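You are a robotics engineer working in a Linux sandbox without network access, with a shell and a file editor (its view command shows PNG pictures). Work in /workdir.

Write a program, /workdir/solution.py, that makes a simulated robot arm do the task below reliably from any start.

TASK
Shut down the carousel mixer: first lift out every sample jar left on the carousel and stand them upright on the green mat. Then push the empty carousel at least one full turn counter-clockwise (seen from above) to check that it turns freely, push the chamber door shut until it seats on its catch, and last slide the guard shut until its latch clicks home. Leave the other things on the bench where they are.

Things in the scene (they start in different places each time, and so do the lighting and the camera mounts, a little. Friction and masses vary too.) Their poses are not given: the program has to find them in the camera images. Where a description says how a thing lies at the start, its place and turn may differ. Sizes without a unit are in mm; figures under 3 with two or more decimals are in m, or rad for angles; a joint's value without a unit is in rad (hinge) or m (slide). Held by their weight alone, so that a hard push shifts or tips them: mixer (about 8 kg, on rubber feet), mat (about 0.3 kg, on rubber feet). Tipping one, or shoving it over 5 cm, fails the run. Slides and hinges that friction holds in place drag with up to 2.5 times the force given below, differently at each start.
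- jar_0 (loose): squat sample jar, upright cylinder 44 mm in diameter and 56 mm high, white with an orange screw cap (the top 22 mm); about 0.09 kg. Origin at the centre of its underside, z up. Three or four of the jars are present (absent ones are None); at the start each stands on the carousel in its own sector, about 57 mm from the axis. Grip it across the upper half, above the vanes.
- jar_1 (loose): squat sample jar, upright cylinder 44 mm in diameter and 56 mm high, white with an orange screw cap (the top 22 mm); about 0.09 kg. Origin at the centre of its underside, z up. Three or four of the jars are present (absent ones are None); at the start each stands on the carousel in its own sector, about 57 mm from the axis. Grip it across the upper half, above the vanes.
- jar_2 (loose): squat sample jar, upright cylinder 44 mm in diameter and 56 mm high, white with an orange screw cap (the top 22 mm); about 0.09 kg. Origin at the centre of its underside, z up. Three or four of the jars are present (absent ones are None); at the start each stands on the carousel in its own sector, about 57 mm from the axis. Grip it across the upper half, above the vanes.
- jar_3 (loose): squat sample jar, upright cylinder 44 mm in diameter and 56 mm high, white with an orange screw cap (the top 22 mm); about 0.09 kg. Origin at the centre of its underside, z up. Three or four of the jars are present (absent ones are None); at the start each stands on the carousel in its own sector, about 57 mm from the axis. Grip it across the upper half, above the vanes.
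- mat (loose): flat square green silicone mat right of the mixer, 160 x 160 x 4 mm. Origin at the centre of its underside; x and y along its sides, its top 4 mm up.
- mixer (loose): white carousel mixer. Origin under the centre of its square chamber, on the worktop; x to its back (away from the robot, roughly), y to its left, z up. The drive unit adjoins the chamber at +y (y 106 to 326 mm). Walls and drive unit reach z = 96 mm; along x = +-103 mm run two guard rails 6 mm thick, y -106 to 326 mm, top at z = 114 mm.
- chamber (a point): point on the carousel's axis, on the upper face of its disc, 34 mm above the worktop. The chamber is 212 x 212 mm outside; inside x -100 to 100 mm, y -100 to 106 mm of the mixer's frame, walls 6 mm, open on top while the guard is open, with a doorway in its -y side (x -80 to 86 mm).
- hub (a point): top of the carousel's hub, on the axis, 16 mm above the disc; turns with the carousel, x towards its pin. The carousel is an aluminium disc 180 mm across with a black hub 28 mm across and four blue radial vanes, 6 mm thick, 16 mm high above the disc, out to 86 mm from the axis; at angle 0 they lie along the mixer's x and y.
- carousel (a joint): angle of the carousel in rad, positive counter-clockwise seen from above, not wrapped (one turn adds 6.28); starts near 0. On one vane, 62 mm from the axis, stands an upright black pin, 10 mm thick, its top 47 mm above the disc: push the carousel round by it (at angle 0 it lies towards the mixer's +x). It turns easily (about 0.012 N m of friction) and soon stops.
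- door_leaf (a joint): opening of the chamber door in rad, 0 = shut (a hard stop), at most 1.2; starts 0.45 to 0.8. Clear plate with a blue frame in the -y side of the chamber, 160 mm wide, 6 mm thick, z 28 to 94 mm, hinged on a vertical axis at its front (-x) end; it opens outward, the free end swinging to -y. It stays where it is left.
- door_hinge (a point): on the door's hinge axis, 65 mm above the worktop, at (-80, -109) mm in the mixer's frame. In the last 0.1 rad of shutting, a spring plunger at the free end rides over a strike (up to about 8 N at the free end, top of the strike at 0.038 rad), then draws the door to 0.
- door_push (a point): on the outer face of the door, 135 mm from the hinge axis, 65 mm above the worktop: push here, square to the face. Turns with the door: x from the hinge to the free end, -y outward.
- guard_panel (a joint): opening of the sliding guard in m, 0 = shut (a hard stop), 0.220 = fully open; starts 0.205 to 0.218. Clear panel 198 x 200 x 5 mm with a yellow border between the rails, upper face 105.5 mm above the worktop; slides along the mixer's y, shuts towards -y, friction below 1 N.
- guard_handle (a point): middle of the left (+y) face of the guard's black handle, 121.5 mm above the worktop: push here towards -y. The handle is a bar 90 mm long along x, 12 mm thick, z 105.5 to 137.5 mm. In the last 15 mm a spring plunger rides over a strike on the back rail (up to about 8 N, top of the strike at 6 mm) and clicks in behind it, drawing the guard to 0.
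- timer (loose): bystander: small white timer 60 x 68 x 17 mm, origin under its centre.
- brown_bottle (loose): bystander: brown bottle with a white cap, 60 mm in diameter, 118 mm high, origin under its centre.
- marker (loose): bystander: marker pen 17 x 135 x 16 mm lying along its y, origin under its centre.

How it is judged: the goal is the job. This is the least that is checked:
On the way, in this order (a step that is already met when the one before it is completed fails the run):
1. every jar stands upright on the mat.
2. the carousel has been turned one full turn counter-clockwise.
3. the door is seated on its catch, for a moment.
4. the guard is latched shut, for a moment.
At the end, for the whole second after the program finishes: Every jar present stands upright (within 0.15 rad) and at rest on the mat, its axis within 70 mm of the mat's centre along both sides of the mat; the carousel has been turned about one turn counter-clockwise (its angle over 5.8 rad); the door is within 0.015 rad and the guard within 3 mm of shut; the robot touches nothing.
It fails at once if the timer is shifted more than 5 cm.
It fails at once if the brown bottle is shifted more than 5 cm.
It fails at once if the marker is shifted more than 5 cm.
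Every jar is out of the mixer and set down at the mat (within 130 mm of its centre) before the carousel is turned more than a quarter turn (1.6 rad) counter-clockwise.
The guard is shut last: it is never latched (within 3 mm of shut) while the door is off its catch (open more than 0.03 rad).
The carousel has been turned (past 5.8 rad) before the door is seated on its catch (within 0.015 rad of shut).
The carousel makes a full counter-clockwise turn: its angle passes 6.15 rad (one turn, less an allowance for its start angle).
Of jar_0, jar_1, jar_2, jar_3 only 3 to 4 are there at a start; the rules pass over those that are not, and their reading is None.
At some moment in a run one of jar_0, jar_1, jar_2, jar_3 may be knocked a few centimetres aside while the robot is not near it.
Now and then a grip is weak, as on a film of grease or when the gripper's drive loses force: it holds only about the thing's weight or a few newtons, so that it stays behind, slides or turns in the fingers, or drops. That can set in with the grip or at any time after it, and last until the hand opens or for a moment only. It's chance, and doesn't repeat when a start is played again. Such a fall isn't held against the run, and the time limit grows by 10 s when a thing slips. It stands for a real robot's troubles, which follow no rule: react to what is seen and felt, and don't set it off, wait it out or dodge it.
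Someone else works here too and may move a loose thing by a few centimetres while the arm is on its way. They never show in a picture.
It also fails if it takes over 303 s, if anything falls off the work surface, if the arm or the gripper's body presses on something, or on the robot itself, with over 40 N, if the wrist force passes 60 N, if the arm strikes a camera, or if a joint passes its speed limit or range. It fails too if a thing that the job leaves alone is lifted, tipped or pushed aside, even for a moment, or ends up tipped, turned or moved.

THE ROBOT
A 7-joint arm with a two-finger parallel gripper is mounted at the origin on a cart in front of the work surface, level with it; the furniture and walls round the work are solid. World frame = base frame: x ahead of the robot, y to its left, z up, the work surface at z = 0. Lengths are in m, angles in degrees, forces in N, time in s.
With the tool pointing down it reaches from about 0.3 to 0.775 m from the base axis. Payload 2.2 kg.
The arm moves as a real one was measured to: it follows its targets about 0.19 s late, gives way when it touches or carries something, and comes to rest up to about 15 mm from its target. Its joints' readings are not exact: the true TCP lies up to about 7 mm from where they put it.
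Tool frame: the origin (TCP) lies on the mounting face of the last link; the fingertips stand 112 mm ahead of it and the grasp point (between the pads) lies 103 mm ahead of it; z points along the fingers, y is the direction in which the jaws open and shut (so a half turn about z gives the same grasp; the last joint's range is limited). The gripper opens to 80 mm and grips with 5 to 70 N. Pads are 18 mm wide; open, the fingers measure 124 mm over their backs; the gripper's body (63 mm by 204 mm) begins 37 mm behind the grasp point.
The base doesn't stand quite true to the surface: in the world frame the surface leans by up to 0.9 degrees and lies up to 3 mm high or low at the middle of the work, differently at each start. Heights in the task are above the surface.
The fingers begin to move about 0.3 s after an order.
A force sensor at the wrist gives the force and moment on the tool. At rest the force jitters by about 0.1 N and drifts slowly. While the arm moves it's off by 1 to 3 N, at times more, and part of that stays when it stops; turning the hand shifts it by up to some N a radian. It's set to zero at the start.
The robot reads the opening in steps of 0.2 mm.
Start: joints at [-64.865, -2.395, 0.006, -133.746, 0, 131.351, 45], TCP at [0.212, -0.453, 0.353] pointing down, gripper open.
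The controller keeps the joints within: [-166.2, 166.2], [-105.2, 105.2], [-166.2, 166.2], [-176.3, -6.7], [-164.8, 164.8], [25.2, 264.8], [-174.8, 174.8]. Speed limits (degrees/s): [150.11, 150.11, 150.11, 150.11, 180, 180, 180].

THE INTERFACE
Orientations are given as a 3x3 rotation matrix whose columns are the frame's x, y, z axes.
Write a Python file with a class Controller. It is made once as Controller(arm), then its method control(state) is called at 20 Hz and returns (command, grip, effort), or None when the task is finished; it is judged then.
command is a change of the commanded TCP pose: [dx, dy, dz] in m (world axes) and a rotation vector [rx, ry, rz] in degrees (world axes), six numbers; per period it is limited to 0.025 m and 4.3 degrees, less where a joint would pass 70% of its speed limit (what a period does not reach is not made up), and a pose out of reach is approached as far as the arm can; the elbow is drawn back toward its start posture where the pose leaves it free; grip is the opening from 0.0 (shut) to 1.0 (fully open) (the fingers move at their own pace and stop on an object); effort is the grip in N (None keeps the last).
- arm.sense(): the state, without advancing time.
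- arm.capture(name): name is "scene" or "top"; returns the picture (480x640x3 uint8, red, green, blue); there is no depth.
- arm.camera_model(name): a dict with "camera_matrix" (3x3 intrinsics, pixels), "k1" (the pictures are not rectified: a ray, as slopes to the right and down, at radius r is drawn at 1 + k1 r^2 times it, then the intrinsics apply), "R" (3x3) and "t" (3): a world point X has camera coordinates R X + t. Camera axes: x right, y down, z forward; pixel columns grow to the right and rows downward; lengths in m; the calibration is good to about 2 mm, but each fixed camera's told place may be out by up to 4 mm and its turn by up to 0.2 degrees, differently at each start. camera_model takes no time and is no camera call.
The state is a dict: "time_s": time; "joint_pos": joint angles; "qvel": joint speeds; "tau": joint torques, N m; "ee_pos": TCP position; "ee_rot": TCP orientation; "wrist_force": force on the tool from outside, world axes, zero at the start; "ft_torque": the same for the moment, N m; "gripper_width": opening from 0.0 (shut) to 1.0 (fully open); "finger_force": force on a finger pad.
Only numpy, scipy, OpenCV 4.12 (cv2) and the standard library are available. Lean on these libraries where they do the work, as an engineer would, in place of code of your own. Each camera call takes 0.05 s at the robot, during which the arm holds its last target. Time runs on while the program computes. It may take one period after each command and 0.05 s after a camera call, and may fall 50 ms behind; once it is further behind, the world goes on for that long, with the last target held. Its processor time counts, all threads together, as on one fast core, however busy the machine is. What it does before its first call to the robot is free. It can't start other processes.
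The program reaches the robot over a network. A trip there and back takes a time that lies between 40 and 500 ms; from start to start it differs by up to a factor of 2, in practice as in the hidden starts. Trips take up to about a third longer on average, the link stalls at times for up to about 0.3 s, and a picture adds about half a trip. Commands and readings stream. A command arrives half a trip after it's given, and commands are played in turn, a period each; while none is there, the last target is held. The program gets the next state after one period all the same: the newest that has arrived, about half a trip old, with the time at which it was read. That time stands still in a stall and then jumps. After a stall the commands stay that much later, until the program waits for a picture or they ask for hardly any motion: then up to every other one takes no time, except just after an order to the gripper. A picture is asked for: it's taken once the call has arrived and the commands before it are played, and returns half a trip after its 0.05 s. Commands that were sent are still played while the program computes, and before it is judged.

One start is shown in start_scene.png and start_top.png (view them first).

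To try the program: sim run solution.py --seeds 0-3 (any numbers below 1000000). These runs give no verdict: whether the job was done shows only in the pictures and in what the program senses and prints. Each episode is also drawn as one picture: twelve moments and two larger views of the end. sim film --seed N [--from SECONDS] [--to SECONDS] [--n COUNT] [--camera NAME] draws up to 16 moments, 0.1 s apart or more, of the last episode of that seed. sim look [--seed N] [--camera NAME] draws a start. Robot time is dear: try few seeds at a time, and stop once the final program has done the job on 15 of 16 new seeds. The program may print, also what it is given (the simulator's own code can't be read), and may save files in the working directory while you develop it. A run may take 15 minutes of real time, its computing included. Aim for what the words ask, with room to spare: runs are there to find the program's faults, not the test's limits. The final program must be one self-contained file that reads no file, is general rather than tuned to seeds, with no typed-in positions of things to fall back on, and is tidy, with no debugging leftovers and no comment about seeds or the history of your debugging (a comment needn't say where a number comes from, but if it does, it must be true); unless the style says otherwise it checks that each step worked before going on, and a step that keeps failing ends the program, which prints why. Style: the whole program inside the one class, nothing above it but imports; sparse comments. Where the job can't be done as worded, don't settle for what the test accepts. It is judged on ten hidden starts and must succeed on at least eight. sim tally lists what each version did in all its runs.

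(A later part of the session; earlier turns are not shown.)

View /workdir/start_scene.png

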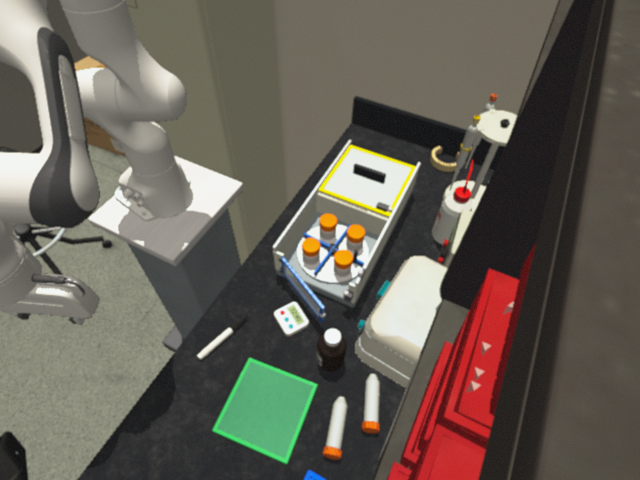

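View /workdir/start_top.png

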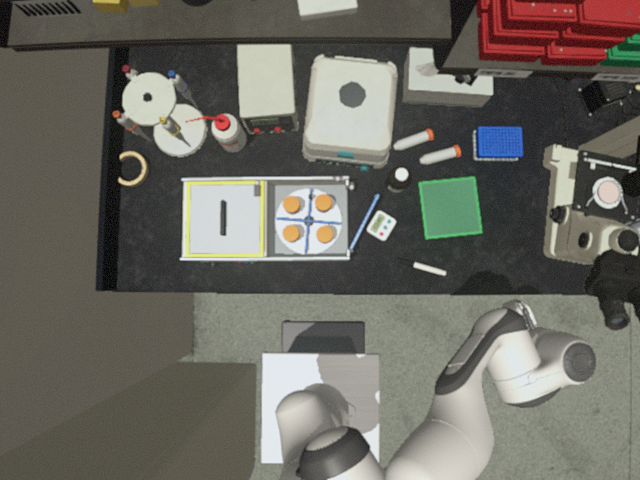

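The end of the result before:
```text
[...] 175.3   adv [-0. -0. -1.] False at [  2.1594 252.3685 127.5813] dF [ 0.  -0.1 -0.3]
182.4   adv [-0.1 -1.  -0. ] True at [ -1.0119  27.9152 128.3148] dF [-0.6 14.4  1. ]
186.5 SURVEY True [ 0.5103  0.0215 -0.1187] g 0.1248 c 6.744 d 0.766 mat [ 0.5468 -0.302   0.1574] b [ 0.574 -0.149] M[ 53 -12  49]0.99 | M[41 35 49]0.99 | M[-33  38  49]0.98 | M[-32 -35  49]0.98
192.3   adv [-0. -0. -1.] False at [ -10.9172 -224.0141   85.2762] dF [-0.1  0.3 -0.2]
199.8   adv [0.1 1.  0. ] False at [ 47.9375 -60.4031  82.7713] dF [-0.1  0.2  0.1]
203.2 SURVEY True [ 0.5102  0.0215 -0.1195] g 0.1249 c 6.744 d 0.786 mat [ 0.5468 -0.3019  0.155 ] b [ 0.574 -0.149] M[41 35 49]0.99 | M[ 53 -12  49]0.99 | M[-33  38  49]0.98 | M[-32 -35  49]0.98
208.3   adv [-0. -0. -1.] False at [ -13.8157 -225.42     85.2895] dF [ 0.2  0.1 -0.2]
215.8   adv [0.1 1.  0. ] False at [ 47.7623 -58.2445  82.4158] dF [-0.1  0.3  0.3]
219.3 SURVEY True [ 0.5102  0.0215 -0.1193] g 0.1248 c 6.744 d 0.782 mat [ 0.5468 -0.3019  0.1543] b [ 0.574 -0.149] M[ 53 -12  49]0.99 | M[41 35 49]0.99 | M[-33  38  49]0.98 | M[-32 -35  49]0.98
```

View /workdir/pics/film_19_0.png

```bash
cd /workdir; cat > tr.py <<'E'
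import pickle,sys,numpy as np
np.set_printoptions(precision=1,suppress=True,linewidth=220)
d=pickle.load(open(f'logs/{sys.argv[1]}.pkl','rb'));T=d['T'];m=d['mixer'] if len(sys.argv)<6 else np.array(eval(sys.argv[5]))
c,s=np.cos(m[2]),np.sin(m[2]);R=np.array([[c,-s,0],[s,c,0],[0,0,1]])
for r in T[(T[:,0]>=float(sys.argv[2]))&(T[:,0]<=float(sys.argv[3]))][::int(sys.argv[4])]:
    o=np.array([m[0]+d['offset'][0],m[1]+d['offset'][1],r[-1]])
    h=(r[4:7]-o)@R*1e3
    print('%.2f'%r[0],(r[1:4]-o)@R*1e3,h,'r %.1f'%np.hypot(*h[:2]),'F',r[7:10]@R,'w %.1f f %.0f'%(r[10]*1e3,r[11]),'trim',r[12:15]*1e3,'rot',r[18:21])
E
python3 tr.py 000 113 123 4 "[.5228,.1303,-.121]"; echo; python3 tr.py 000 131 140 6 "[.5228,.1303,-.121]"; echo;  python3 tr.py 000 161.5 166 3 "[.5228,.1303,-.121]"; echo; python3 tr.py 000 179 183 3 "[.5228,.1303,-.121]"
cat > crop.py <<'E'
import pickle,sys,numpy as np,cv2
d=pickle.load(open(f'logs/{sys.argv[1]}.pkl','rb'));o=[]
for t in sys.argv[2:]:
    r=[]
    for n,(a,b) in (('top',(130,150)),('scene',(190,230))):
        p=min([p for p in d['pics'] if p[1]==n],key=lambda p:abs(p[0]-float(t)))
        r.append(cv2.resize(p[2][a:a+170,b+30:b+330] if n=='top' else p[2][a:a+280,b-30:b+270],None,fx=2,fy=2,interpolation=cv2.INTER_CUBIC))
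    o.append(np.vstack(r))
cv2.imwrite('m.png',np.hstack(o)[...,::-1])
E
python3 crop.py 000 109 169.3 186.5
```

View /workdir/m.png

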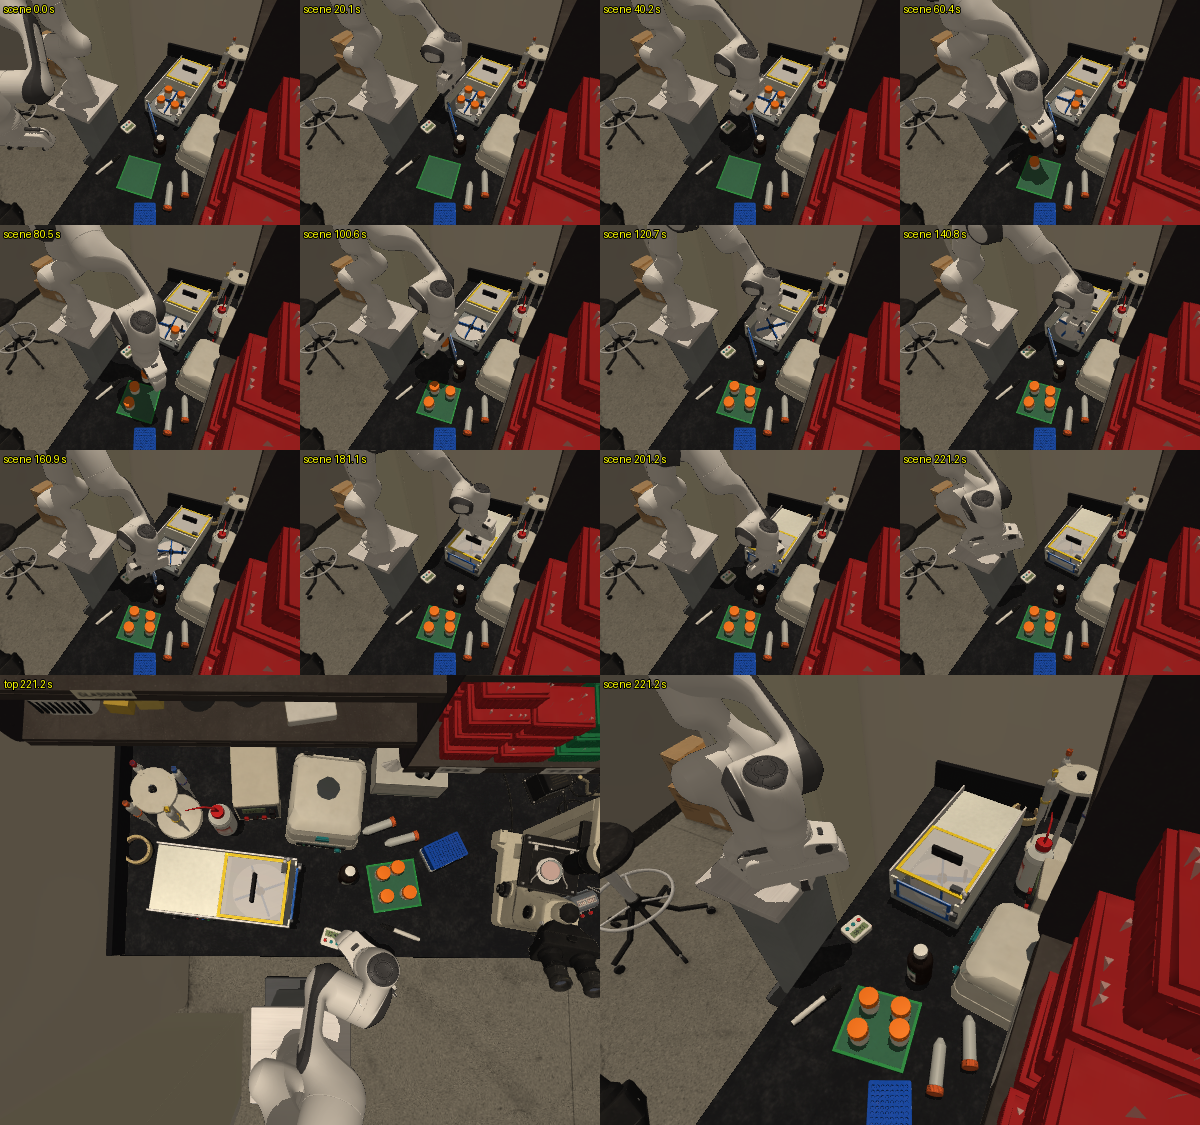

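```text
113.02 [ 56.4 -25.6 106. ] [ 56.6 -25.8 109.3] r 62.2 F [-2.  -0.3  0. ] w 0.5 f 0 trim [7.6 1.  0.3] rot [-0.4  0.3 -0.2]
113.22 [ 56.4 -25.6 106. ] [ 57.  -26.1 108.5] r 62.7 F [-1.6 -0.4  0.2] w 0.5 f 0 trim [ 7.5  1.2 -0.6] rot [-0.4  0.2 -0. ]
113.42 [ 56.4 -25.6 102.5] [ 57.2 -26.3 107.2] r 62.9 F [-1.8 -0.6 -0.1] w 0.5 f 0 trim [ 7.3  1.4 -1.2] rot [-0.5  0.1  0.1]
113.62 [ 56.4 -25.6  95.5] [ 57.4 -26.4 106.2] r 63.1 F [-2.1 -0.5  0.3] w 0.5 f 0 trim [ 7.   1.6 -1.4] rot [-0.6  0.1  0.2]
113.81 [ 56.4 -25.6  88.5] [ 57.5 -26.3 101.9] r 63.2 F [-1.8 -0.1  0.6] w 0.5 f 0 trim [ 6.7  1.9 -1.4] rot [-0.6 -0.   0.3]
114.02 [ 56.4 -25.6  81.5] [ 57.1 -26.2  93.8] r 62.8 F [-2.2 -0.7 -0.2] w 0.5 f 0 trim [ 6.5  2.1 -1.4] rot [-0.6 -0.   0.3]
114.22 [ 56.4 -25.6  78. ] [ 56.6 -26.1  86.3] r 62.3 F [-1.5 -0.4  0.1] w 0.5 f 0 trim [ 6.4  2.3 -1.4] rot [-0.4  0.   0.3]
114.42 [ 56.4 -25.6  78. ] [ 56.  -25.9  79.7] r 61.8 F [-1.6 -0.5  0.1] w 0.5 f 0 trim [ 6.5  2.4 -1.4] rot [-0.3  0.   0.2]
114.62 [ 56.4 -25.6  78. ] [ 55.7 -25.9  76.9] r 61.5 F [-1.6 -0.5 -0.1] w 0.5 f 0 trim [ 6.7  2.5 -1.4] rot [-0.2  0.1  0.2]
114.82 [ 56.4 -25.6  78. ] [ 56.3 -25.7  77.3] r 61.8 F [-1.7 -0.6  0.2] w 0.5 f 0 trim [ 6.8  2.5 -1.1] rot [-0.1  0.   0.1]
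115.02 [ 56.9 -24.5  78. ] [ 56.5 -25.5  77.5] r 62.0 F [-1.8 -0.3  0.2] w 0.5 f 0 trim [ 6.8  2.5 -0.9] rot [-0.1 -0.   0.1]
115.22 [ 58.9 -19.3  78.1] [ 56.7 -25.4  77.7] r 62.2 F [-1.8 -0.3  0.2] w 0.5 f 0 trim [ 6.7  2.5 -0.8] rot [-0.1 -0.   0.1]
115.42 [ 60.7 -12.7  78.1] [ 57.5 -23.5  78.4] r 62.2 F [-1.7 -0.8  0.1] w 0.5 f 0 trim [ 6.7  2.5 -0.8] rot [-0.  -0.2  0.1]
115.62 [61.7 -6.  78.1] [ 59.4 -17.9  79. ] r 62.1 F [-2.  -0.6  0.2] w 0.5 f 0 trim [ 6.7  2.6 -1.1] rot [ 0.1 -0.4  0.5]
115.82 [62.   0.8 78.1] [ 61.  -11.5  78.6] r 62.1 F [-2.7 -1.4  0.7] w 0.5 f 0 trim [ 6.6  2.6 -1.4] rot [ 0.1 -0.6  1. ]
116.02 [61.5  7.6 78.1] [61.9 -5.7 77.8] r 62.1 F [-2.2 -1.1  0.4] w 0.5 f 0 trim [ 6.6  2.6 -1.4] rot [ 0.1 -0.7  1.1]
116.16 [60.3 14.2 78.1] [62.1 -0.9 77.4] r 62.1 F [-2.7 -1.6  0.6] w 0.5 f 0 trim [ 6.6  2.6 -1.3] rot [ 0.1 -0.7  0.9]
116.42 [58.4 20.8 78.1] [61.5  7.1 76.8] r 61.9 F [-2.5 -1.4  0.1] w 0.5 f 0 trim [ 6.6  2.6 -1.2] rot [ 0.1 -0.7  0.7]
116.62 [55.8 27.  78.2] [61.7  8.5 76.7] r 62.3 F [-2.8 -1.4  0.6] w 0.5 f 0 trim [ 6.6  2.6 -0.8] rot [ 0.1 -0.7  0.6]
116.76 [52.5 33.  78.2] [61.4 10.8 76.6] r 62.3 F [-2.2 -1.6  0.2] w 0.5 f 0 trim [ 6.6  2.6 -0.5] rot [ 0.1 -0.7  0.5]
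117.02 [48.5 38.5 78.1] [59.6 20.4 77. ] r 63.0 F [-1.1 -1.  -0.1] w 0.5 f 0 trim [ 6.5  2.6 -0.1] rot [ 0.2 -0.8  0.4]
117.22 [44.  43.6 78.1] [57.5 27.6 77.3] r 63.8 F [-1.9 -1.   0.4] w 0.5 f 0 trim [6.2 2.4 0.2] rot [ 0.2 -0.8  0.3]
117.42 [39.  48.2 78.1] [55.1 33.7 77.3] r 64.6 F [-1.2 -1.3  0.2] w 0.5 f 0 trim [5.7 2.1 0.4] rot [ 0.2 -0.7  0.2]
117.62 [33.5 52.2 78. ] [52.7 39.6 77.2] r 65.9 F [-1.6 -0.8  0.1] w 0.5 f 0 trim [5.  1.6 0.6] rot [ 0.2 -0.6  0.1]
117.81 [27.6 55.5 78. ] [50.4 45.2 77.2] r 67.6 F [-1.  -0.9  0.9] w 0.5 f 0 trim [3.9 0.7 0.8] rot [ 0.2 -0.6  0.1]
118.02 [21.3 58.2 77.9] [46.8 50.4 76.2] r 68.8 F [-1.1 -0.4  0.5] w 0.5 f 0 trim [ 2.8 -0.6  1.2] rot [ 0.2 -0.4  0. ]
118.22 [14.9 60.2 77.9] [42.  54.4 74.1] r 68.7 F [-0.8 -0.5  0.9] w 0.5 f 0 trim [ 1.7 -2.1  2.2] rot [0.1 0.  0. ]
118.42 [ 8.2 61.5 77.9] [36.2 57.3 72.3] r 67.8 F [-0.9  0.1  0.5] w 0.5 f 0 trim [ 1.  -3.4  3.8] rot [0.  0.4 0.1]
118.62 [ 1.4 62.  77.9] [28.9 59.1 72.3] r 65.8 F [-0.6  0.2  0.2] w 0.5 f 0 trim [ 0.6 -4.3  5.7] rot [-0.1  0.8  0.1]
118.82 [-5.4 61.8 77.9] [20.9 59.  73.1] r 62.6 F [-1.5  0.1 -0.1] w 0.5 f 0 trim [ 0.5 -4.5  7.4] rot [-0.2  1.3  0.1]
119.02 [-12.1  60.8  77.9] [13.5 58.2 74.8] r 59.7 F [-1.  -0.4 -0.2] w 0.5 f 0 trim [ 0.6 -3.7  8.6] rot [-0.3  1.3  0.1]
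119.22 [-18.7  59.1  77.9] [ 6.5 57.3 76.6] r 57.7 F [-1.5 -0.8  0.3] w 0.5 f 0 trim [ 0.7 -2.1  9.3] rot [-0.3  1.2  0.1]
119.42 [-25.1  56.7  77.9] [-0.4 56.6 78.1] r 56.6 F [-0.4 -0.4 -0.7] w 0.5 f 0 trim [ 0.7 -0.2  9.4] rot [-0.3  1.   0.1]
119.62 [-31.1  53.6  77.8] [-7.1 55.7 79.1] r 56.1 F [-1.2 -0.8 -0.3] w 0.5 f 0 trim [0.4 1.7 9.2] rot [-0.3  0.8  0. ]
119.81 [-36.8  49.9  77.8] [-13.1  54.6  79.7] r 56.2 F [-1.  -0.8 -0.2] w 0.5 f 0 trim [-0.2  3.6  8.8] rot [-0.3  0.6 -0. ]
120.02 [-42.   45.6  77.8] [-19.4  53.1  80.1] r 56.5 F [-0.6 -1.2 -0.2] w 0.5 f 1 trim [-0.9  5.5  8.1] rot [-0.3  0.3 -0.1]
120.22 [-46.8  40.7  77.8] [-25.2  51.   80.2] r 56.9 F [ 0.1 -2.2 -0. ] w 0.5 f 1 trim [-1.8  7.3  7.5] rot [-0.2  0.1 -0.2]
120.42 [-51.   35.4  77.7] [-29.9  48.   80.3] r 56.5 F [ 1.6 -3.7  0.3] w 0.5 f 2 trim [-2.9  8.9  6.7] rot [-0.2 -0.2 -0.4]
120.62 [-54.5  29.6  77.7] [-34.2  44.6  80.3] r 56.3 F [ 2.5 -3.6  0.7] w 0.5 f 2 trim [-4.3 10.6  6. ] rot [-0.2 -0.5 -0.8]
120.82 [-57.4  23.4  77.7] [-37.9  41.1  80.4] r 55.9 F [ 3.8 -4.6  0.1] w 0.5 f 3 trim [-5.9 12.2  5.2] rot [-0.2 -0.8 -1.1]
121.02 [-59.6  17.   77.7] [-41.   37.4  80.4] r 55.5 F [ 5.5 -5.   0.2] w 0.5 f 4 trim [-7.8 13.8  4.5] rot [-0.1 -1.  -1.3]
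121.22 [-61.2  10.4  77.7] [-43.8  33.2  80.4] r 54.9 F [ 6.1 -4.9  0.1] w 0.5 f 4 trim [-9.8 15.2  3.7] rot [-0.1 -1.2 -1.3]
121.42 [-61.9   3.6  77.6] [-46.4  28.6  80.5] r 54.5 F [ 7.2 -3.3 -0.3] w 0.5 f 5 trim [-11.7  16.5   2.9] rot [ 0.  -1.3 -1.1]
121.62 [-62.    1.9  77.7] [-48.3  24.3  80.5] r 54.0 F [ 8.5 -2.8  0. ] w 0.5 f 5 trim [-13.6  17.6   2.1] rot [ 0.1 -1.4 -0.9]
121.82 [-62.    1.9  77.7] [-49.8  19.7  80.5] r 53.5 F [ 9.1 -2.3 -0.2] w 0.5 f 5 trim [-15.5  18.4   1.3] rot [ 0.2 -1.4 -0.7]
122.02 [-50.3  17.4  80.5] [-50.7  15.6  80.5] r 53.1 F [ 9.9 -2.  -0.9] w 0.5 f 6 trim [-15.9  18.8   1.1] rot [ 0.2 -1.4 -0.5]
122.21 [-50.3  17.4  80.5] [-51.   15.1  80.5] r 53.2 F [10.8 -1.7 -0.4] w 0.5 f 6 trim [-15.6  19.4   1.1] rot [ 0.3 -1.4 -0.3]
122.42 [-50.3  17.4  82.8] [-50.6  16.6  81. ] r 53.3 F [ 9.4 -3.1 -4.7] w 0.5 f 5 trim [-15.4  20.    1.1] rot [ 0.3 -1.5 -0.1]
122.62 [-50.3  17.4 102.1] [-48.5  20.9  81.3] r 52.8 F [10.4 -3.7 -4.4] w 0.5 f 6 trim [-15.9  19.4   0.9] rot [ 0.4 -1.7  0.2]
122.82 [-50.3  17.4 130.5] [-48.3  21.7  81.4] r 52.9 F [ 9.5 -3.9 -4.4] w 0.5 f 6 trim [-16.7  18.1   0.9] rot [ 0.4 -1.7  0.3]

131.00 [-44.  44.  78.] [-44.8  43.8  81.8] r 62.7 F [-2.2  0.1  0.2] w 0.5 f 0 trim [ 6.6  3.8 -1.2] rot [ 0.1  0.1 -0. ]
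131.30 [-44.  44.  78.] [-44.   44.1  77.4] r 62.3 F [-1.5 -0.5  0.4] w 0.5 f 0 trim [ 6.8  3.8 -1.1] rot [ 0.1  0.1 -0. ]
131.60 [-44.4  43.6  78. ] [-43.3  44.5  77.9] r 62.1 F [-1.8 -0.3  0.2] w 0.5 f 0 trim [ 6.5  3.6 -1. ] rot [ 0.1  0.  -0. ]
131.89 [-49.6  37.6  77.9] [-43.3  44.4  77.9] r 62.0 F [-1.5 -0.3  0.3] w 0.5 f 0 trim [ 6.3  3.6 -1. ] rot [ 0.1  0.  -0. ]
132.20 [-55.1  29.   77.8] [-43.6  42.5  77.1] r 60.9 F [-1.3 -0.4  0.3] w 0.5 f 0 trim [ 6.   3.9 -0.8] rot [0.1 0.1 0. ]
132.50 [-59.1  19.7  77.8] [-48.1  36.9  72.4] r 60.6 F [-1.7 -0.2  0. ] w 0.5 f 0 trim [5.3 4.5 0.9] rot [0.  0.2 0.1]
132.80 [-61.6   9.8  77.7] [-50.9  30.5  72.2] r 59.3 F [-1.4 -0.5  0.3] w 0.5 f 0 trim [4.1 5.2 3.7] rot [0.  0.  0.1]
133.10 [-62.3  -0.4  77.7] [-54.9  20.7  74.6] r 58.7 F [-1.7  0.6 -0.1] w 0.5 f 0 trim [2.2 6.  5.9] rot [0.  0.1 0.1]
133.40 [-61.4 -10.5  77.7] [-58.1  11.3  77.3] r 59.2 F [-0.8  0.6  0.1] w 0.5 f 0 trim [0.4 6.4 6.7] rot [0.  0.1 0.1]
133.70 [-58.9 -20.4  77.8] [-59.3   1.7  78.9] r 59.3 F [-1.   0.  -0.1] w 0.5 f 0 trim [-1.4  6.6  6.6] rot [0.1 0.  0.1]
134.00 [-54.7 -29.7  77.8] [-58.2  -8.   79.4] r 58.7 F [-0.9  0.5  0.3] w 0.5 f 0 trim [-3.2  6.4  6. ] rot [ 0.1 -0.1  0.1]
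134.30 [-49.1 -38.2  77.8] [-54.9 -16.5  79.7] r 57.3 F [ 0.6  1.9 -0.1] w 0.5 f 1 trim [-5.5  5.8  5.2] rot [ 0.2 -0.3  0.1]
134.60 [-42.2 -45.7  77.8] [-51.2 -23.6  80.2] r 56.4 F [ 2.9  4.  -0.8] w 0.5 f 2 trim [-8.3  4.6  4.2] rot [ 0.2 -0.7  0.2]
134.90 [-34.2 -51.9  77.8] [-47.9 -29.9  80.8] r 56.4 F [ 1.8  4.3 -0.3] w 0.5 f 2 trim [-11.1   2.7   3. ] rot [ 0.2 -1.   0.3]
135.20 [-25.2 -56.8  78. ] [-45.  -46.5  79.3] r 64.7 F [-1.9 -0.  -0.3] w 0.5 f 0 trim [-12.   2.   2.] rot [-0.1 -0.9 -0.3]
135.50 [-15.6 -60.1  78.1] [-42.4 -54.2  79.5] r 68.8 F [-2.8 -0.2 -0.2] w 0.5 f 0 trim [-10.7   3.7   1.4] rot [-0.1 -0.9 -0.4]
135.80 [ -5.5 -61.8  78.1] [-35.4 -57.7  79.8] r 67.7 F [-2.6 -1.1  0.1] w 0.5 f 0 trim [-9.7  5.5  0.6] rot [-0.  -0.6 -0.5]
136.10 [  4.6 -61.8  78.1] [-24.  -57.2  79.7] r 62.0 F [-2.5 -1.2  0.2] w 0.5 f 0 trim [-9.6  5.8 -0.3] rot [ 0.2 -0.4 -0.6]
136.40 [ 14.7 -60.1  78.1] [-13.3 -55.8  78.9] r 57.3 F [-2.7 -0.6  0.7] w 0.5 f 0 trim [-9.9  3.4 -0.9] rot [ 0.4 -0.3 -0.5]
136.70 [ 24.3 -56.9  78.1] [ -2.9 -55.6  78.7] r 55.7 F [-2.  -0.4  0.9] w 0.5 f 0 trim [-9.9  0.6 -1.3] rot [ 0.4 -0.3 -0.4]
137.00 [ 33.3 -52.   78.2] [  6.8 -54.2  78.5] r 54.6 F [-2.2  0.1  0.8] w 0.5 f 0 trim [-9.2 -2.3 -1.6] rot [ 0.4 -0.2 -0. ]
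137.30 [ 41.4 -45.8  78.2] [ 16.2 -51.7  78.1] r 54.2 F [-2.9  0.6  0.5] w 0.5 f 1 trim [-7.9 -5.2 -1.8] rot [ 0.3 -0.1  0.4]
137.60 [ 48.3 -38.4  78.2] [ 25.  -48.9  77.4] r 54.9 F [-4.2  2.1  1.4] w 0.5 f 1 trim [-5.9 -8.1 -1.7] rot [0.4 0.1 0.8]
137.90 [ 54.  -29.9  78.3] [ 32.2 -45.4  77.1] r 55.6 F [-4.9  2.   0.6] w 0.5 f 2 trim [ -3.7 -10.9  -1.3] rot [0.4 0.4 1. ]
138.20 [ 58.1 -20.6  78.3] [ 38.1 -38.6  77.1] r 54.2 F [-6.7  2.3  1.4] w 0.5 f 3 trim [ -0.9 -13.6  -0.9] rot [0.3 0.6 0.8]
138.50 [ 60.7 -10.8  78.3] [ 42.5 -31.3  77.1] r 52.8 F [-8.4  2.3  1.8] w 0.5 f 3 trim [  1.9 -16.2  -0.4] rot [0.3 0.8 0.7]
138.80 [61.6 -1.8 78.3] [ 45.7 -24.1  77.1] r 51.7 F [-9.9  1.   2.4] w 0.5 f 4 trim [  4.8 -18.4   0. ] rot [0.2 1.  0.5]
139.10 [61.7 -0.6 78.3] [ 47.5 -17.8  77.1] r 50.7 F [-11.5   0.8   2.8] w 0.5 f 5 trim [  7.7 -19.9   0.5] rot [0.1 1.1 0.4]
139.40 [61.7 -0.6 78.2] [ 47.9 -16.5  77.1] r 50.7 F [-13.1   0.8   2.7] w 0.5 f 6 trim [ 10.6 -20.    0.9] rot [0.  1.1 0.3]
139.69 [61.3 -4.5 78.2] [ 48.1 -16.5  77.1] r 50.9 F [-14.3   1.1   3. ] w 0.5 f 6 trim [ 13.5 -17.6   1.4] rot [-0.   1.1  0.3]
140.00 [60.9 -9.8 78.1] [ 48.3 -16.1  77.2] r 50.9 F [-15.4   1.2   3.3] w 0.5 f 7 trim [ 16.3 -18.8   1.8] rot [-0.   1.1  0.2]

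161.53 [  24.2 -190.3   85.2] [  12.3 -204.4   85.4] r 204.8 F [-2.7  0.3  0.7] w 0.5 f 0 trim [ 6.8  0.7 -1.7] rot [-0.  -1.2 -0.1]
161.68 [  28.7 -183.7   85.2] [  18.  -198.6   84.7] r 199.4 F [-2.3 -0.1  0.9] w 0.5 f 0 trim [ 6.8  0.7 -1.7] rot [-0.  -1.3 -0.1]
161.83 [  32.7 -176.9   85.2] [  22.9 -192.7   84.3] r 194.0 F [-1.9  0.1  0.6] w 0.5 f 0 trim [ 6.8  0.7 -1.5] rot [ 0.  -1.2 -0.1]
161.98 [  36.4 -169.8   85.2] [  27.4 -186.4   84. ] r 188.4 F [-2.2 -0.5  0.5] w 0.5 f 0 trim [ 6.7  0.8 -1.3] rot [ 0.1 -1.  -0.2]
162.13 [  39.6 -162.6   85.2] [  31.6 -179.9   83.9] r 182.6 F [-1.7 -0.3 -0.2] w 0.5 f 0 trim [ 6.7  0.8 -1.1] rot [ 0.1 -0.8 -0.2]
162.28 [  42.4 -155.2   85.2] [  35.5 -173.1   83.9] r 176.7 F [-2.2 -0.2  0.6] w 0.5 f 0 trim [ 6.5  0.9 -0.8] rot [ 0.1 -0.7 -0.2]
162.43 [  44.8 -147.7   85.2] [  38.9 -166.    83.9] r 170.5 F [-1.8 -0.6  0.3] w 0.5 f 0 trim [ 6.4  1.  -0.6] rot [ 0.1 -0.5 -0.2]
162.58 [  46.6 -140.9   85.2] [  42.  -158.8   84.1] r 164.3 F [-1.8 -0.7 -0.1] w 0.5 f 0 trim [ 6.3  1.1 -0.3] rot [ 0.2 -0.4 -0.2]
162.73 [  47.2 -137.7   85.2] [  44.5 -151.4   84.2] r 157.9 F [-1.5 -1.1 -0.6] w 0.5 f 0 trim [ 6.1  1.2 -0.1] rot [ 0.2 -0.3 -0.2]
162.88 [  47.3 -137.4   85.1] [  46.6 -144.3   84.4] r 151.6 F [-1.9 -1.1 -0.4] w 0.5 f 0 trim [5.9 1.2 0. ] rot [ 0.2 -0.3 -0.2]
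163.03 [  47.3 -137.4   85. ] [  47.  -142.    84.4] r 149.6 F [-2.7 -2.6  0.2] w 0.5 f 1 trim [5.8 1.3 0.2] rot [ 0.2 -0.1 -0.3]
163.18 [  47.3 -136.4   85. ] [  46.9 -142.1   84.4] r 149.6 F [-2.4 -2.7  0.2] w 0.5 f 1 trim [5.6 1.3 0.3] rot [ 0.2  0.  -0.3]
163.33 [  47.3 -133.4   85. ] [  46.9 -142.1   84.4] r 149.6 F [-2.1 -2.3  0.2] w 0.5 f 1 trim [5.6 1.7 0.5] rot [ 0.2  0.  -0.3]
163.48 [  47.3 -130.4   85. ] [  46.9 -141.9   84.4] r 149.5 F [-2.2 -3.3  0.2] w 0.5 f 2 trim [5.8 2.1 0.6] rot [ 0.2  0.  -0.3]
163.63 [  47.3 -127.4   85. ] [  46.8 -141.7   84.4] r 149.2 F [-2.1 -5.  -0. ] w 0.5 f 3 trim [5.9 2.1 0.8] rot [ 0.2  0.1 -0.3]
163.78 [  47.3 -124.4   85. ] [  46.8 -141.5   84.4] r 149.0 F [-2.2 -6.  -0. ] w 0.5 f 3 trim [6.  2.1 0.9] rot [ 0.1  0.1 -0.4]
163.93 [  47.3 -121.4   85. ] [  46.8 -141.3   84.5] r 148.9 F [-2.3 -7.6  0.1] w 0.5 f 4 trim [6.1 2.  1.1] rot [ 0.   0.2 -0.5]
164.08 [  47.3 -118.4   85. ] [  46.8 -141.2   84.5] r 148.7 F [-2.7 -8.8 -0. ] w 0.5 f 4 trim [6.2 2.  1.2] rot [-0.1  0.2 -0.5]
164.23 [  47.3 -115.4   85. ] [  46.8 -141.    84.5] r 148.6 F [ -2.6 -10.2  -0. ] w 0.5 f 5 trim [6.3 2.  1.3] rot [-0.2  0.2 -0.5]
164.38 [  47.3 -112.4   85. ] [  46.8 -140.9   84.6] r 148.5 F [ -2.6 -11.2   0.2] w 0.5 f 6 trim [6.4 2.  1.4] rot [-0.3  0.3 -0.5]
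164.53 [  47.3 -109.4   85. ] [  46.9 -140.7   84.6] r 148.3 F [ -2.9 -12.6   0.2] w 0.5 f 6 trim [6.5 2.  1.6] rot [-0.4  0.3 -0.5]
164.68 [  47.3 -106.4   85. ] [  46.9 -140.6   84.6] r 148.2 F [ -3.1 -13.9   0.2] w 0.5 f 7 trim [6.6 2.  1.7] rot [-0.4  0.3 -0.5]
164.83 [  47.3 -103.4   85. ] [  46.9 -140.5   84.6] r 148.1 F [ -3.3 -15.2   0. ] w 0.5 f 8 trim [6.7 2.  1.8] rot [-0.5  0.4 -0.5]
164.97 [  47.3 -100.4   85. ] [  46.9 -140.4   84.6] r 148.0 F [ -3.4 -16.3   0.4] w 0.5 f 8 trim [6.8 1.9 1.9] rot [-0.5  0.4 -0.5]
165.13 [ 47.3 -97.4  85. ] [  46.9 -140.3   84.6] r 147.9 F [ -3.4 -17.6   0.4] w 0.5 f 9 trim [6.9 1.9 1.9] rot [-0.6  0.4 -0.5]
165.28 [ 47.3 -98.4  85. ] [  47.  -139.7   84.7] r 147.4 F [ -3.3 -18.6   0.4] w 0.5 f 9 trim [7.  1.9 2. ] rot [-0.6  0.4 -0.5]
165.43 [  47.3 -103.5   84.9] [  47.6 -131.    84.8] r 139.4 F [-2.1 -3.8 -1.2] w 0.5 f 1 trim [7.  1.9 2.1] rot [-0.6  0.3 -0. ]
165.58 [  47.2 -111.9   84.8] [  47.8 -129.3   84.7] r 137.8 F [ -3.3 -14.    0.6] w 0.5 f 7 trim [7.2 2.4 2.2] rot [-0.8  0.3  0. ]
165.73 [  47.2 -120.5   84.8] [  47.9 -129.5   84.7] r 138.1 F [ -3.4 -11.5   0.9] w 0.5 f 6 trim [7.  2.4 2.2] rot [-0.8  0.3 -0. ]
165.88 [  47.1 -129.2   84.7] [  47.9 -129.9   84.7] r 138.4 F [-3.6 -7.9  0.7] w 0.5 f 4 trim [6.8 2.5 2.2] rot [-0.8  0.3 -0. ]

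179.05 [ -0.1  68.6 126.7] [ -0.   99.2 127.4] r 99.2 F [-0.4 -1.8 -1.2] w 0.5 f 1 trim [-4.9  1.5  7.8] rot [0.  0.1 0. ]
179.20 [ -0.1  58.1 126.7] [  0.   88.6 127.3] r 88.6 F [ 0.3 -1.7 -0.8] w 0.5 f 1 trim [-5.   1.5  7.7] rot [0.  0.1 0. ]
179.34 [ -0.1  47.6 126.7] [  0.   78.7 127.4] r 78.7 F [-0.4 -1.8 -1.4] w 0.5 f 1 trim [-5.   1.5  7.6] rot [0.  0.1 0. ]
179.49 [ -0.1  39.6 126.7] [ -0.   68.1 127.4] r 68.1 F [-0.1 -1.4 -1.2] w 0.5 f 1 trim [-5.   1.5  7.5] rot [0.  0.1 0. ]
179.65 [ -0.1  37.2 126.8] [ -0.1  57.1 127.5] r 57.1 F [ 0.1 -1.  -1.1] w 0.5 f 1 trim [-5.   1.5  7.4] rot [0.  0.1 0. ]
179.80 [ -0.1  37.1 126.9] [ -0.2  47.9 127.6] r 47.9 F [ 0.4 -1.9 -1.1] w 0.5 f 1 trim [-5.   1.5  7.2] rot [0.  0.1 0. ]
179.95 [ -0.1  37.1 126.9] [ -0.7  43.  128. ] r 43.0 F [-0.1 -2.1 -0.8] w 0.5 f 1 trim [-4.9  1.5  7. ] rot [ 0.1  0.1 -0. ]
180.10 [ -0.1  35.1 126.9] [ -1.2  42.3 128.5] r 42.3 F [-0.3 -1.8 -1.2] w 0.5 f 1 trim [-4.7  1.4  6.7] rot [ 0.1  0.1 -0. ]
180.25 [ -0.1  32.1 126.9] [ -1.2  42.3 128.5] r 42.3 F [-0.6 -1.8 -0.4] w 0.5 f 1 trim [-4.5  0.6  6.3] rot [ 0.1  0.1 -0. ]
180.40 [ -0.1  29.1 126.9] [ -1.2  41.9 128.4] r 41.9 F [-0.6 -1.1 -0.1] w 0.5 f 1 trim [-4.2  0.5  6. ] rot [ 0.1  0.  -0. ]
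180.55 [ -0.1  26.1 127. ] [ -1.2  39.4 128.4] r 39.5 F [-0.8 -1.9  0.2] w 0.5 f 1 trim [-4.   0.5  5.6] rot [0.1 0.  0. ]
180.70 [ -0.1  23.1 127. ] [ -1.1  35.7 128.4] r 35.8 F [-1.7 -1.5  0.2] w 0.5 f 1 trim [-3.7  0.5  5.3] rot [ 0.1  0.1 -0. ]
180.85 [ -0.1  20.1 127. ] [ -1.1  32.4 128.4] r 32.4 F [-1.4 -1.4  0.5] w 0.5 f 1 trim [-3.5  0.5  5. ] rot [ 0.1  0.1 -0. ]
181.00 [ -0.1  17.1 127.1] [ -1.1  29.6 128.4] r 29.6 F [-1.8  1.1  0.2] w 0.5 f 2 trim [-3.3  0.4  4.7] rot [ 0.1  0.1 -0. ]
181.15 [ -0.1  14.1 127.1] [ -1.1  29.5 128.4] r 29.6 F [-1.6  1.   0.3] w 0.5 f 2 trim [-3.   0.4  4.3] rot [ 0.1 -0.   0.1]
181.30 [ -0.1  11.1 127.1] [ -1.1  29.3 128.4] r 29.3 F [-1.8  2.7  0.4] w 0.5 f 3 trim [-2.8  0.4  4. ] rot [ 0.2 -0.1  0.3]
181.44 [ -0.1   8.1 127.1] [ -1.1  29.  128.3] r 29.1 F [-2.   4.   0.3] w 0.5 f 4 trim [-2.5  0.3  3.7] rot [ 0.2 -0.2  0.4]
181.60 [ -0.1   5.1 127.1] [ -1.1  28.8 128.3] r 28.8 F [-2.   5.4  0.2] w 0.5 f 4 trim [-2.3  0.3  3.4] rot [ 0.3 -0.3  0.5]
181.75 [ -0.1   2.1 127.1] [ -1.1  28.7 128.3] r 28.7 F [-2.1  6.5  0.1] w 0.5 f 5 trim [-2.   0.3  3.1] rot [ 0.4 -0.3  0.5]
181.90 [ -0.1  -0.9 127.1] [ -1.1  28.5 128.3] r 28.5 F [-2.2  8.1  0.4] w 0.5 f 6 trim [-1.8  0.2  2.8] rot [ 0.5 -0.4  0.6]
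182.05 [ -0.1  -3.9 127.1] [ -1.1  28.4 128.3] r 28.4 F [-2.3  9.4  0.3] w 0.5 f 6 trim [-1.5  0.2  2.5] rot [ 0.5 -0.4  0.6]
182.20 [ -0.1  -6.9 127.1] [ -1.1  28.2 128.3] r 28.3 F [-2.5 10.6  0.5] w 0.5 f 7 trim [-1.3  0.2  2.2] rot [ 0.6 -0.4  0.7]
182.35 [ -0.1  -9.9 127.1] [ -1.1  28.1 128.3] r 28.1 F [-2.7 12.   0.3] w 0.5 f 8 trim [-1.1  0.2  2. ] rot [ 0.6 -0.4  0.7]
182.50 [ -0.1 -10.6 127.1] [ -1.1  28.  128.3] r 28.0 F [-2.6 13.3  0.3] w 0.5 f 8 trim [-0.8  0.1  1.7] rot [ 0.7 -0.4  0.7]
182.65 [ -0.2  -6.9 127.2] [ -1.1  27.9 128.3] r 27.9 F [-2.7 14.3  0.5] w 0.5 f 9 trim [-0.6  0.1  1.4] rot [ 0.7 -0.4  0.7]
182.80 [ -0.3   1.1 127.4] [ -1.1  27.9 128.3] r 27.9 F [-2.7 13.8  0.3] w 0.5 f 9 trim [-0.3  0.1  1. ] rot [ 0.7 -0.4  0.7]
182.95 [ -0.5  10.1 127.6] [ -1.2  28.  128.3] r 28.0 F [-1.8 11.7  0.5] w 0.5 f 7 trim [-0.8 -0.2  1.5] rot [ 0.7 -0.4  0.7]
```

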